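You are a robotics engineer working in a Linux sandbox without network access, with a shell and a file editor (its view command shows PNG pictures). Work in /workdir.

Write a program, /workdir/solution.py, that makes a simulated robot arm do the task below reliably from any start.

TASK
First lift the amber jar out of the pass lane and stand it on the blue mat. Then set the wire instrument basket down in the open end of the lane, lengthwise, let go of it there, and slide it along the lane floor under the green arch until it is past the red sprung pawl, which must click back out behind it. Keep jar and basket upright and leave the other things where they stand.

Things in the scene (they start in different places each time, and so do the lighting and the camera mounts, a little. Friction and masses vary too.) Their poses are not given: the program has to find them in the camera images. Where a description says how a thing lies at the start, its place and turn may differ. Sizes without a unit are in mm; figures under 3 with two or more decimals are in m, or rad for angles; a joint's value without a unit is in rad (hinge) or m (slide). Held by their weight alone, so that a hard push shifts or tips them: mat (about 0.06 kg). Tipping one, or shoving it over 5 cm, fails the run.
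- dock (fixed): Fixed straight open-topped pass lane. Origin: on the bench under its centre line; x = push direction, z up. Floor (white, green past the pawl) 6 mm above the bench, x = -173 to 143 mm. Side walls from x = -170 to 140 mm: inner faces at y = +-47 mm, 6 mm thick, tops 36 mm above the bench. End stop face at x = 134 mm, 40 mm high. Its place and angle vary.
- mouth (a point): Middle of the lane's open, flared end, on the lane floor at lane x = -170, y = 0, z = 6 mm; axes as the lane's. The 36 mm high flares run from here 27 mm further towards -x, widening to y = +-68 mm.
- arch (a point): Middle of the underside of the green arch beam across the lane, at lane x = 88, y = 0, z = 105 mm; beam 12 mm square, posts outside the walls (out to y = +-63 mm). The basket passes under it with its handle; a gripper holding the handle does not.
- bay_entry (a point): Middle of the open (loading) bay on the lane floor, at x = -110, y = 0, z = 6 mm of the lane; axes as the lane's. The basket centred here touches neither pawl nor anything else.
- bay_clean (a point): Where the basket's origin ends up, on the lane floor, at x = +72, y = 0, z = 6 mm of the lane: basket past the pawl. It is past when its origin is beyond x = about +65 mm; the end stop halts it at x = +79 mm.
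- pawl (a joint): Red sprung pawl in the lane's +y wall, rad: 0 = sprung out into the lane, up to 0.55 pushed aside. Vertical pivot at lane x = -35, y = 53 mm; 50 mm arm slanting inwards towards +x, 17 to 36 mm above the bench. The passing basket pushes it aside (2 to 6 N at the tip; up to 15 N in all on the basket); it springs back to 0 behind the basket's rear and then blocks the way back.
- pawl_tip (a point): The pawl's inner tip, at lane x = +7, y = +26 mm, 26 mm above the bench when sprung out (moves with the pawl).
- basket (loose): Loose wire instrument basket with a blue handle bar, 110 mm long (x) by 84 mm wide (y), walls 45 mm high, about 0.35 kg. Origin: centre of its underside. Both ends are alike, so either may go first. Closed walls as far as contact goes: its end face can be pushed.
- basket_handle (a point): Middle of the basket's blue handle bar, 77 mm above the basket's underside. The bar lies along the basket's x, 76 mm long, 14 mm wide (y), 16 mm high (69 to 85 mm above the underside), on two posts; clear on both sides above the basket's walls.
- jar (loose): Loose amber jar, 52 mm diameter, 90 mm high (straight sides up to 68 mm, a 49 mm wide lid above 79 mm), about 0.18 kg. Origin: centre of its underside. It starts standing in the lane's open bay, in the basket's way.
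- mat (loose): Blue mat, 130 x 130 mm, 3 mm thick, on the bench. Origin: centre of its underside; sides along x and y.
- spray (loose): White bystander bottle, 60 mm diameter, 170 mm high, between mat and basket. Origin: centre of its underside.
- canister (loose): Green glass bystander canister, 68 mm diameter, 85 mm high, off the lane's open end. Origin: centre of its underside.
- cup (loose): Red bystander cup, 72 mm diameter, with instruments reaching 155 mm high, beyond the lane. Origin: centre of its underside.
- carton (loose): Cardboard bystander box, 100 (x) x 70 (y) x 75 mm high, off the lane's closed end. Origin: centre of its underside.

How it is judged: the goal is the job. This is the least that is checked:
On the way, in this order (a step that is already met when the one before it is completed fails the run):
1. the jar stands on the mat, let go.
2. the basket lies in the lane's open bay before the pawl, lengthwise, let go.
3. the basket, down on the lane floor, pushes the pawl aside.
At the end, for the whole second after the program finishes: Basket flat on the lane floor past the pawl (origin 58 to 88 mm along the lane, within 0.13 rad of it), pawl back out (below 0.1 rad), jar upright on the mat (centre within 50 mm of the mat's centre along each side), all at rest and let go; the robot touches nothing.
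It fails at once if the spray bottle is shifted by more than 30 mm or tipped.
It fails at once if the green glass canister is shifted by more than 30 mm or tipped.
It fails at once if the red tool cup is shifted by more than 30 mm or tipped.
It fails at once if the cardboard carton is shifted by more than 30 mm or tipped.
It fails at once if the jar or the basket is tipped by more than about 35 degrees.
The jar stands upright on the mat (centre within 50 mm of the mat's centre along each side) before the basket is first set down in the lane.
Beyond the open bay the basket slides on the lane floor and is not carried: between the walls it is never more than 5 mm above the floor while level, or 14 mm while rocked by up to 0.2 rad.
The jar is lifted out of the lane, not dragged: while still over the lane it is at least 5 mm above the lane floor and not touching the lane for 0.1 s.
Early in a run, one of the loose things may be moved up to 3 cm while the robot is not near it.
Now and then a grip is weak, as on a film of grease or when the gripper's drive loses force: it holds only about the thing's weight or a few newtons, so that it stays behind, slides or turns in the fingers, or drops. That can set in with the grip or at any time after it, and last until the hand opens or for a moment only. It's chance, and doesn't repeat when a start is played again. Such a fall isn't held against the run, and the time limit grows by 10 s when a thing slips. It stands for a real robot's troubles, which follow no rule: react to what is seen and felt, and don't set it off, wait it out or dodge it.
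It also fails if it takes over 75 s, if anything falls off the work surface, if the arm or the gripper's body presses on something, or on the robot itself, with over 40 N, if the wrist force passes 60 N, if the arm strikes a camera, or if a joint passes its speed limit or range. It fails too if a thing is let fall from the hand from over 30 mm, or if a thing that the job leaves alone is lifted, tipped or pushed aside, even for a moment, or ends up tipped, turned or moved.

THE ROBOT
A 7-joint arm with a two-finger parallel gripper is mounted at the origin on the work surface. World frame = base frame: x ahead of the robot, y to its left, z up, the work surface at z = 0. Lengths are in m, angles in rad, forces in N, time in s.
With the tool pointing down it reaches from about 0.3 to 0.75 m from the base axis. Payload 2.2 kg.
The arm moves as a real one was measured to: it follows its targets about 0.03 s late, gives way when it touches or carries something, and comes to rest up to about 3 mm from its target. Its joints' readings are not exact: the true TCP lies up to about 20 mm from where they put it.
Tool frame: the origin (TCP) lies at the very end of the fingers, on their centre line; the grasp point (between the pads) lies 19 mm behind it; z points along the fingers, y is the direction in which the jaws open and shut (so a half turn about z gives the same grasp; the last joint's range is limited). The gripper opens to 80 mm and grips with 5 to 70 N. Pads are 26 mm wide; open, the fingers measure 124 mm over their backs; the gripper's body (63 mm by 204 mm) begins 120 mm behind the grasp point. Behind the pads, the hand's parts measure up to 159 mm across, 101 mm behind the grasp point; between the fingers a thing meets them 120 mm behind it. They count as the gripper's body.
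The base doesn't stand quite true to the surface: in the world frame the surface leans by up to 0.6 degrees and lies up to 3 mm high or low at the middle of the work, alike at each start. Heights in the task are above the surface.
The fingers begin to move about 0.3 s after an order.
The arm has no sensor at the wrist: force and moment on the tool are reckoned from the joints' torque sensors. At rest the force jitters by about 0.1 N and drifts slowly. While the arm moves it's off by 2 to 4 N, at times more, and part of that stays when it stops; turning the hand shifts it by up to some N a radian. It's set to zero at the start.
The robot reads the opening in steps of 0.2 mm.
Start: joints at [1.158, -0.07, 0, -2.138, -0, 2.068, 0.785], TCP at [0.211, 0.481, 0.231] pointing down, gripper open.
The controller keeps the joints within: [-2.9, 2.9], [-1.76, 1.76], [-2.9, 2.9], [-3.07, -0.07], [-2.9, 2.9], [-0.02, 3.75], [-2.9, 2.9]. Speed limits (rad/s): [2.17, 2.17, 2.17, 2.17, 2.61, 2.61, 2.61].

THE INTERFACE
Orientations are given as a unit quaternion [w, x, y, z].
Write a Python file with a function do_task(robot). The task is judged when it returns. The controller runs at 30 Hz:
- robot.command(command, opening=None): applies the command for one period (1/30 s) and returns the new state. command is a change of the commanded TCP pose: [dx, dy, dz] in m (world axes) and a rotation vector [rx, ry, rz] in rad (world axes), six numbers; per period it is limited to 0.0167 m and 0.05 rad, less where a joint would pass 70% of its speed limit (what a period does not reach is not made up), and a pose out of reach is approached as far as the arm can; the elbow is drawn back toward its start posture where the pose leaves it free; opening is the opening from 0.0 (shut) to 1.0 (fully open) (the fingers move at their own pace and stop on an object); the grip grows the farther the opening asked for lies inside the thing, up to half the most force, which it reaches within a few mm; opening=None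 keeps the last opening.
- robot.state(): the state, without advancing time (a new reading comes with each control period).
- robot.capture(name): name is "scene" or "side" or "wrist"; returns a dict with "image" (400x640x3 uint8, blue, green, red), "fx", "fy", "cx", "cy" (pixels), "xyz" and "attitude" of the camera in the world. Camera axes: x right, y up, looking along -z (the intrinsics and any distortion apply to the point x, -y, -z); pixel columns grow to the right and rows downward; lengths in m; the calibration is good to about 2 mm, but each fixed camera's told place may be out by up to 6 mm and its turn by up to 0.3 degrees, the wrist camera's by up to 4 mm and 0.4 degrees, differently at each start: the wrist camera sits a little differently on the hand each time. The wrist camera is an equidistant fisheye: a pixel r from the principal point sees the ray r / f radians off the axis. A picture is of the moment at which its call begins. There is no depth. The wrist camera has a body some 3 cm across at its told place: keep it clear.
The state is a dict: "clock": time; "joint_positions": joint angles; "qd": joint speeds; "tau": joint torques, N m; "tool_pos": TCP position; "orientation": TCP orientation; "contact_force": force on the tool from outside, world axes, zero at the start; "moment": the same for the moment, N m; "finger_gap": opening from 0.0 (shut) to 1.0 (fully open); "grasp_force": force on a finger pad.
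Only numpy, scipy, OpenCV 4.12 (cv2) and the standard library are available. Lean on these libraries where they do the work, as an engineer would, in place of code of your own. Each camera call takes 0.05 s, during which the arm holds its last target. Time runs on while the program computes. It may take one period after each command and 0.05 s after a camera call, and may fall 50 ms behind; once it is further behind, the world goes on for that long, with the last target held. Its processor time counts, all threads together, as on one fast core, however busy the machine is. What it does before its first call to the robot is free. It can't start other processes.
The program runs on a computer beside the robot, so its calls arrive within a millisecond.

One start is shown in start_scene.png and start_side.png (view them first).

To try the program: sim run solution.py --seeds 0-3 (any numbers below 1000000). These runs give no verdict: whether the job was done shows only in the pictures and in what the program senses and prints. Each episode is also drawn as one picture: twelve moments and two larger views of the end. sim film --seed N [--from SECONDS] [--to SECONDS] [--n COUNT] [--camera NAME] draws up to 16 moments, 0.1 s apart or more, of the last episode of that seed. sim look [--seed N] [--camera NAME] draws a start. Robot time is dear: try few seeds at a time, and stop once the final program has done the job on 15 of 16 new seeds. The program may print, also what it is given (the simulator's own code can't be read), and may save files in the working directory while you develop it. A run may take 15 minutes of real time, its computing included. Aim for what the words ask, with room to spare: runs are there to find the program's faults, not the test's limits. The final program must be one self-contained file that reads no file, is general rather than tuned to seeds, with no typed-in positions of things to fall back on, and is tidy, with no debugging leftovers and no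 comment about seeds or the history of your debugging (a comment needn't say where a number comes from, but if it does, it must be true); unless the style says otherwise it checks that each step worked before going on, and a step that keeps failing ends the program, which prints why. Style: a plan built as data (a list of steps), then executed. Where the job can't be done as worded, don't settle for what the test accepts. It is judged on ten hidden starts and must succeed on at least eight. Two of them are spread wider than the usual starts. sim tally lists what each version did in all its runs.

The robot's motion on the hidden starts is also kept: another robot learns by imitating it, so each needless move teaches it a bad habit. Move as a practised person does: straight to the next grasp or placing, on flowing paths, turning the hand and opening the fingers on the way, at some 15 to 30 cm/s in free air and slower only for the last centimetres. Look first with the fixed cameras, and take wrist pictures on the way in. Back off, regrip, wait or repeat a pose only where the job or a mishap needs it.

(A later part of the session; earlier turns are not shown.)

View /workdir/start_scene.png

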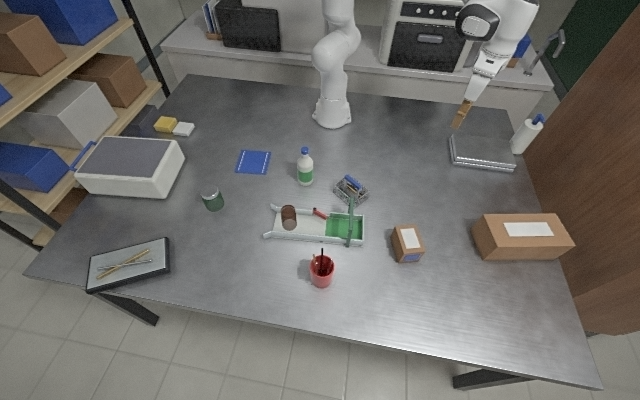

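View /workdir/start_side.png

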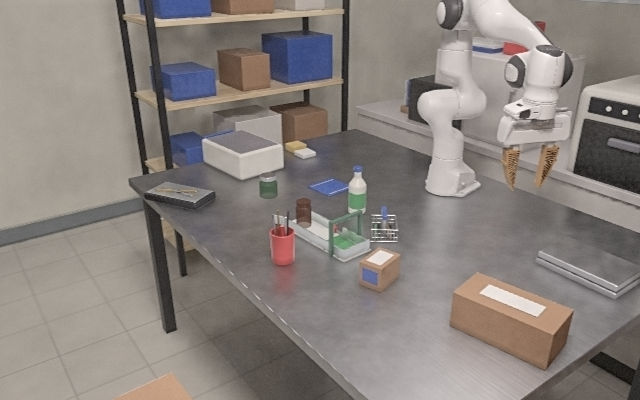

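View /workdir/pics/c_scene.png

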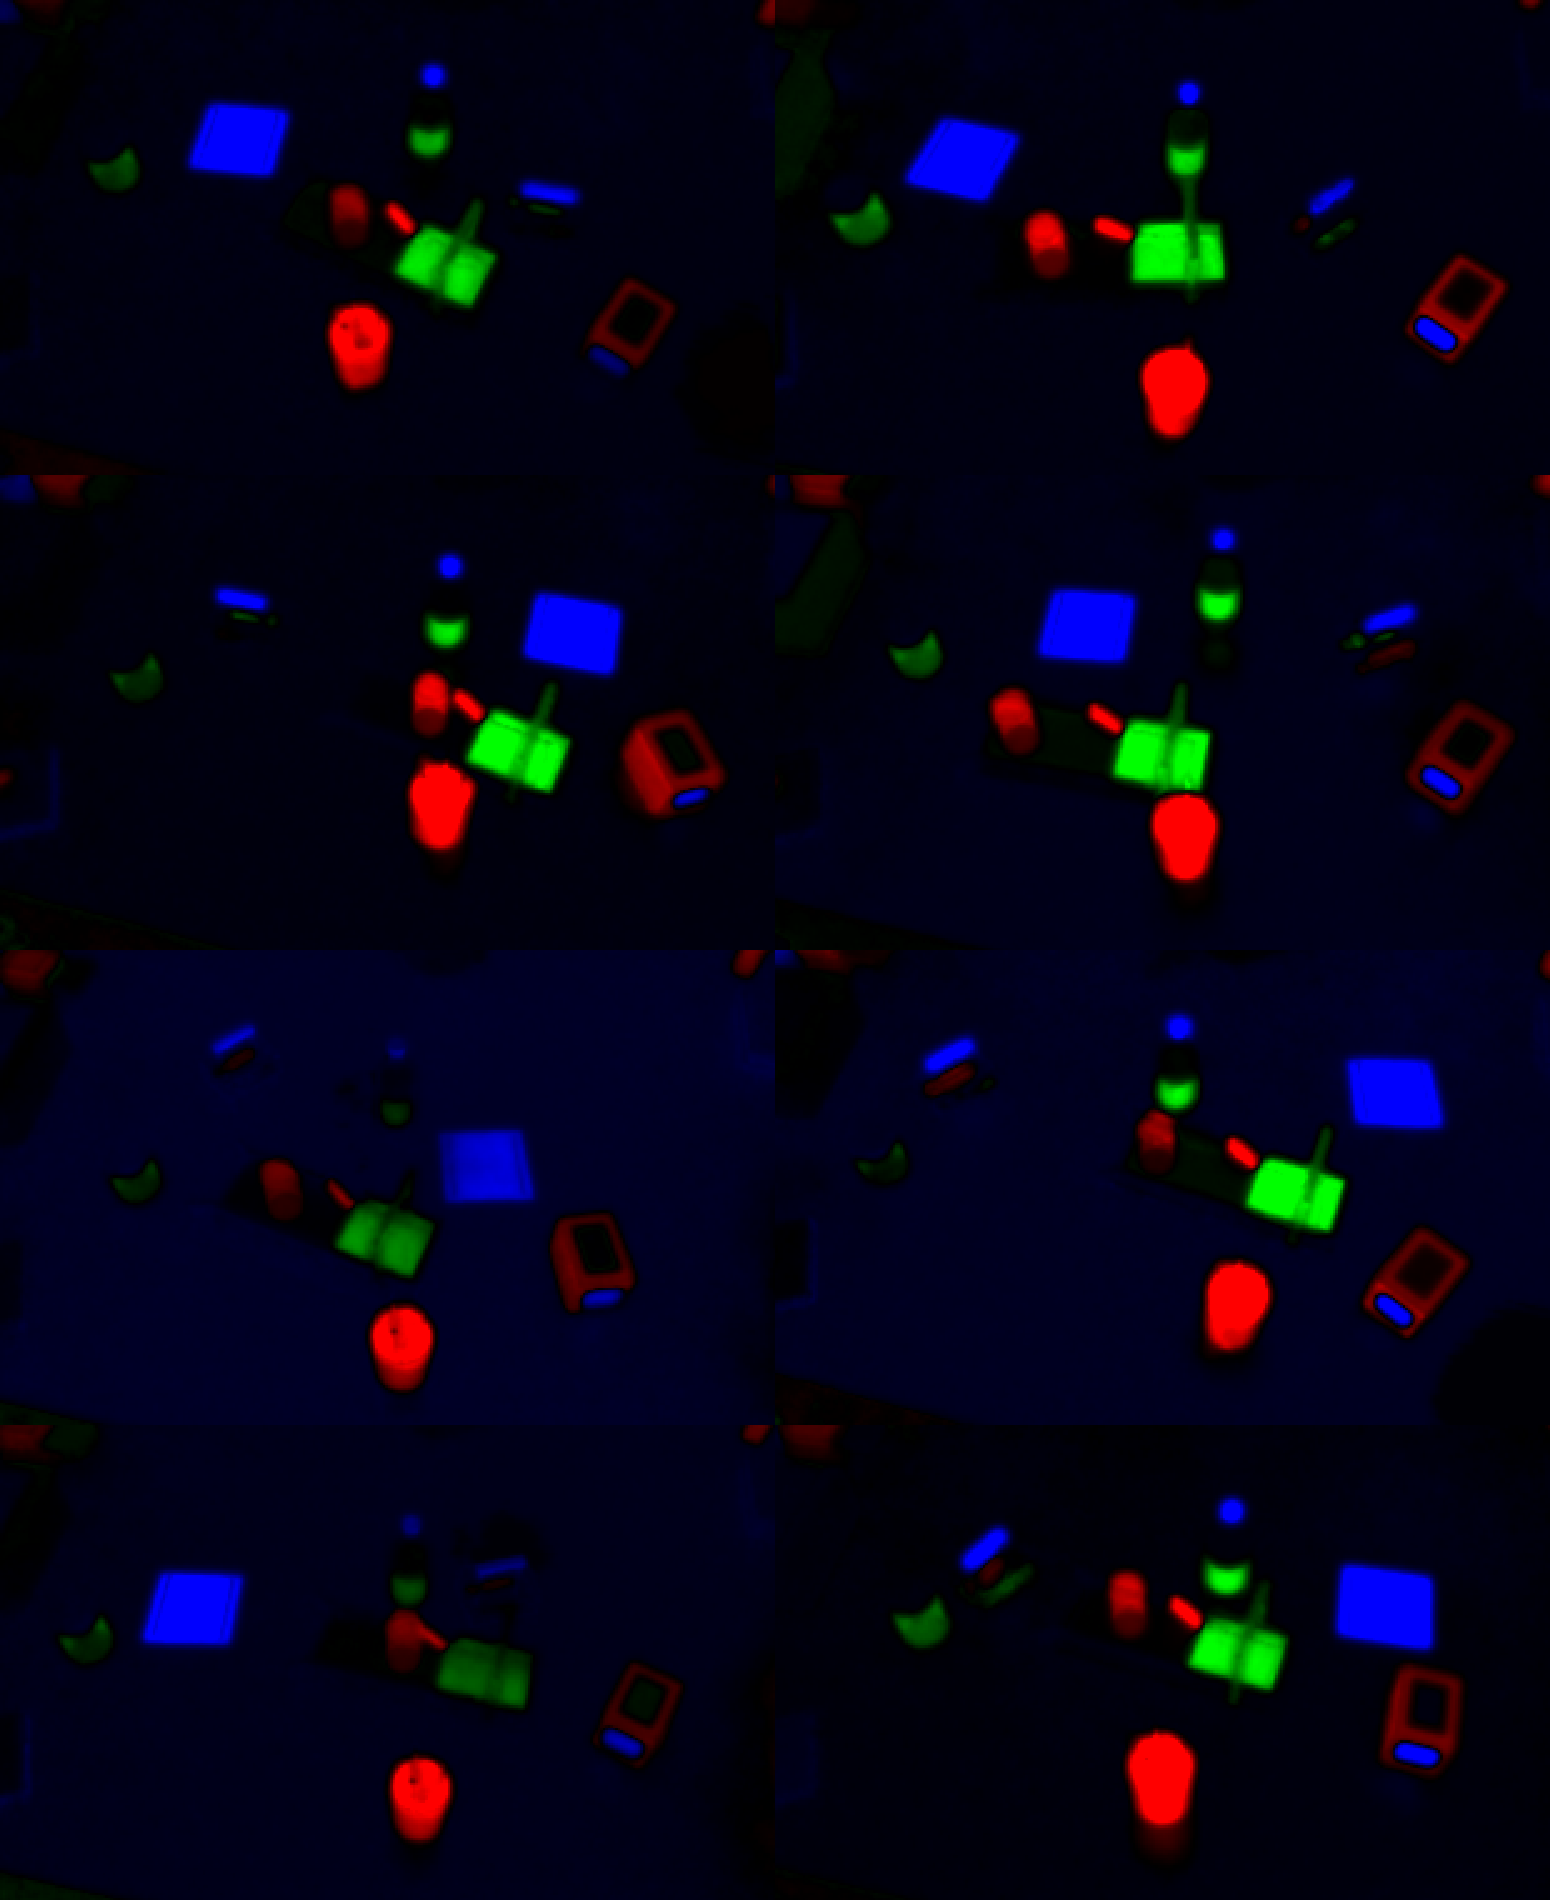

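```bash
cd /workdir; cat > dev/top.py <<'E'
import pickle,cv2,numpy as np
from scipy.spatial.transform import Rotation as R
def proj(c,P):
    Rm=R.from_quat(np.roll(c['attitude'],-1)).as_matrix()*[1,-1,-1]
    p=(P-c['xyz'])@Rm
    return np.stack([c['cx']+c['fx']*p[...,0]/p[...,2],c['cy']+c['fy']*p[...,1]/p[...,2]],-1)
rows=[]
for k in range(8):
    c=pickle.load(open(f'data/start_{k}.pkl','rb'))['scene']
    X,Y=np.meshgrid(np.arange(.1,.9,.00125),np.arange(-.55,.55,.00125),indexing='ij')
    uv=proj(c,np.dstack([X,Y,X*0+.006])).astype(np.float32)
    im=cv2.remap(c['image'],uv,None,cv2.INTER_CUBIC)
    im[::80]//=2; im[:,40::80]//=2
    rows.append(im)
cv2.imwrite('pics/top.png',np.vstack([np.hstack([rows[i],rows[j]]) for i,j in ((0,2),(5,6))]))
E
python3 dev/top.py; python3 -c "import scipy,numpy;print(scipy.__version__,numpy.__version__)"
```

View /workdir/pics/top.png

```text
1.16.1 2.3.5
```

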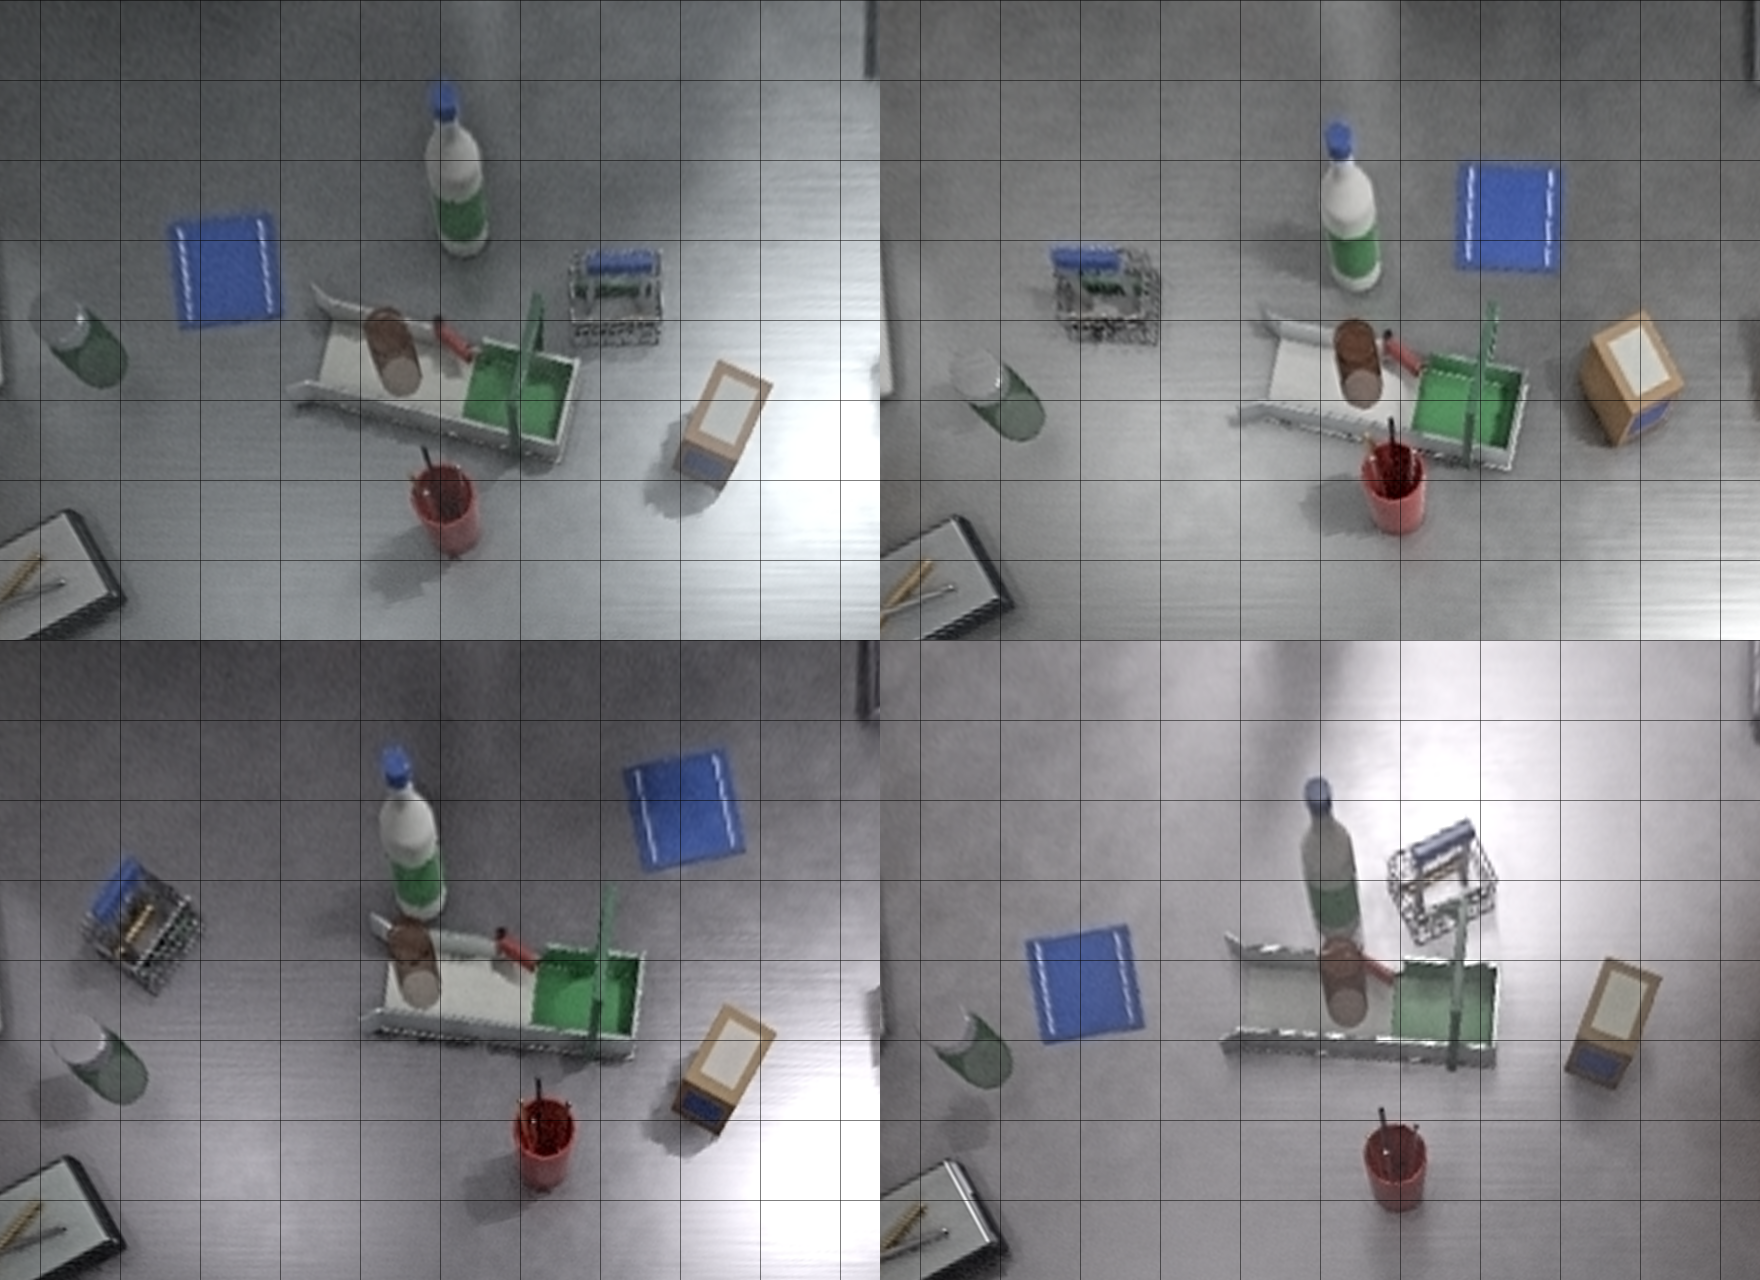

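```bash
cd /workdir; cat > dev/fly.py <<'E'
import pickle, numpy as np
from scipy.spatial.transform import Rotation as R
S=SEED
C={0:dict(jar=(.569,-.05),bay=(.559,-.085),h=77,mat=(.439,-.27),b=(.49,.22),bh=90),
   6:dict(jar=(.559,.034),bay=(.547,-.035),h=87,mat=(.531,-.294),b=(.422,.159),bh=120)}[S]
def do_task(robot):
    s=robot.state(); p=s['tool_pos'].copy(); r=R.from_quat(np.roll(s['orientation'],-1))
    out=[];log=[]
    def go(xy,z,h,op=None):
        nonlocal p,r
        t=np.array([*xy,z]); rt=R.from_euler('z',np.radians(h))*R.from_euler('x',np.pi)
        d=t-p; w=(rt*r.inv()).as_rotvec()
        n=int(30*max(np.linalg.norm(d)/.2,np.linalg.norm(w)/.7,.7))
        u=np.linspace(0,1,n+1); u=3*u**2-2*u**3
        for k in list(np.diff(u))+[0]*(8 if op is None else 20):
            s=robot.command(np.r_[d*k,w*k],op); p=p+d*k; log.append((p.copy(),op,s))
        r=rt
        e={n:robot.capture(n) for n in ('wrist','scene','side')}; e['state']=s; out.append(e)
        print((1000*(s['tool_pos']-p)).round(1),(R.from_quat(np.roll(s['orientation'],-1))*r.inv()).as_rotvec().round(4),s['contact_force'].round(1),s['finger_gap'],s['grasp_force'])
    go(C['b'],.22,C['bh']);go(C['b'],.125,C['bh'],.5);go(C['b'],.22,C['h'],1.)
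    go(C['jar'],.22,C['h']);go(C['jar'],.13,C['h']);go(C['bay'],.14,C['h'],0.);go(C['mat'],.14,C['h'],.65)
    pickle.dump((out,log),open('/workdir/data/fly_%d.pkl'%S,'wb'))
E
for s in 0 6; do sed "s/SEED/$s/" dev/fly.py > dev/fly_.py; sim run dev/fly_.py --seeds $s; done
python3 - <<'E'
import pickle,cv2,numpy as np
for s in (0,6):
    o,l=pickle.load(open(f'data/fly_{s}.pkl','rb'))
    I=[cv2.resize(o[i]['wrist']['image'],None,fx=1.5,fy=1.5,interpolation=cv2.INTER_CUBIC) for i in (0,1,3,4,5,6)]
    cv2.imwrite(f'pics/w{s}.png',np.vstack([np.hstack(I[i:i+2]) for i in (0,2,4)]))
E
```

View /workdir/pics/w0.png

View /workdir/pics/w6.png

```text
seed 0: ran (13.02 s)
  peaks (forces smoothed over 0.04 s; joint_speed as a share of its limit): {'wrist_N': 2.02, 'joint_speed': 0.35}
  printed:
    [ 0.6  0.4 -0. ] [-0.0001 -0.0032  0.0006] [-2.3  1.3 -2. ] 1.0001739130434784 0.0
    [ 0.5  0.8 -0.2] [ 0.0027 -0.0006 -0.0017] [-2.8  0.2 -0.6] 0.5000869565217392 0.0
    [-0.1  0.6  0. ] [ 0.0025  0.0009 -0.0004] [-2.1  0.3 -0.3] 1.0001739130434784 0.0
    [ 0.8  1.  -0.4] [-0.0002 -0.0023  0.0004] [-2.1  1.2 -0.7] 1.0001739130434784 0.0
    [1.  0.4 0.1] [ 0.     -0.0027 -0.0016] [-0.9  0.8 -0.3] 1.0001739130434784 0.0
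    [ 1.2  0.8 -0.5] [ 0.0025 -0.0016  0.0001] [-1.6 -0.2 -0.1] 0.0046956521739130435 0.0
    [ 1.   0.7 -0.1] [ 0.0027 -0.0001 -0.0015] [-2.4  0.4 -1.6] 0.6503478260869565 0.0
seed 0 drawn, picture: /workdir/pics/film_9_0.png
1 run
seed 6: ran (12.78 s)
  peaks (forces smoothed over 0.04 s; joint_speed as a share of its limit): {'wrist_N': 2.41, 'joint_speed': 0.49}
  printed:
    [-0.2  0.4  0.5] [-0.0009 -0.0007 -0.0016] [-3.9  0.5 -0.3] 1.0001739130434784 0.0
    [1.1 0.2 0.7] [-0.0002 -0.003  -0.0016] [-2.2 -1.  -0. ] 0.5000869565217392 0.0
    [ 0.1 -0.1  0.6] [-0.0012 -0.001  -0.0017] [-3.2 -0.2 -0.2] 1.0001739130434784 0.0
    [ 1.4  1.1 -0. ] [-0.0004 -0.0019  0.0004] [-2.4  0.1 -1. ] 1.0001739130434784 0.0
    [1.  0.3 0.1] [-0.0005 -0.0027 -0.0016] [-1.2  0.5  0.6] 1.0001739130434784 0.0
    [ 1.2  0.9 -0.3] [ 0.0028 -0.0016  0.    ] [-1.5  0.   0.3] 0.0046956521739130435 0.0
    [ 1.   0.8 -0.6] [ 0.0014 -0.0021  0.0002] [-2.  -0.2  0.6] 0.6503478260869565 0.0
seed 6 drawn, picture: /workdir/pics/film_10_6.png
1 run
```

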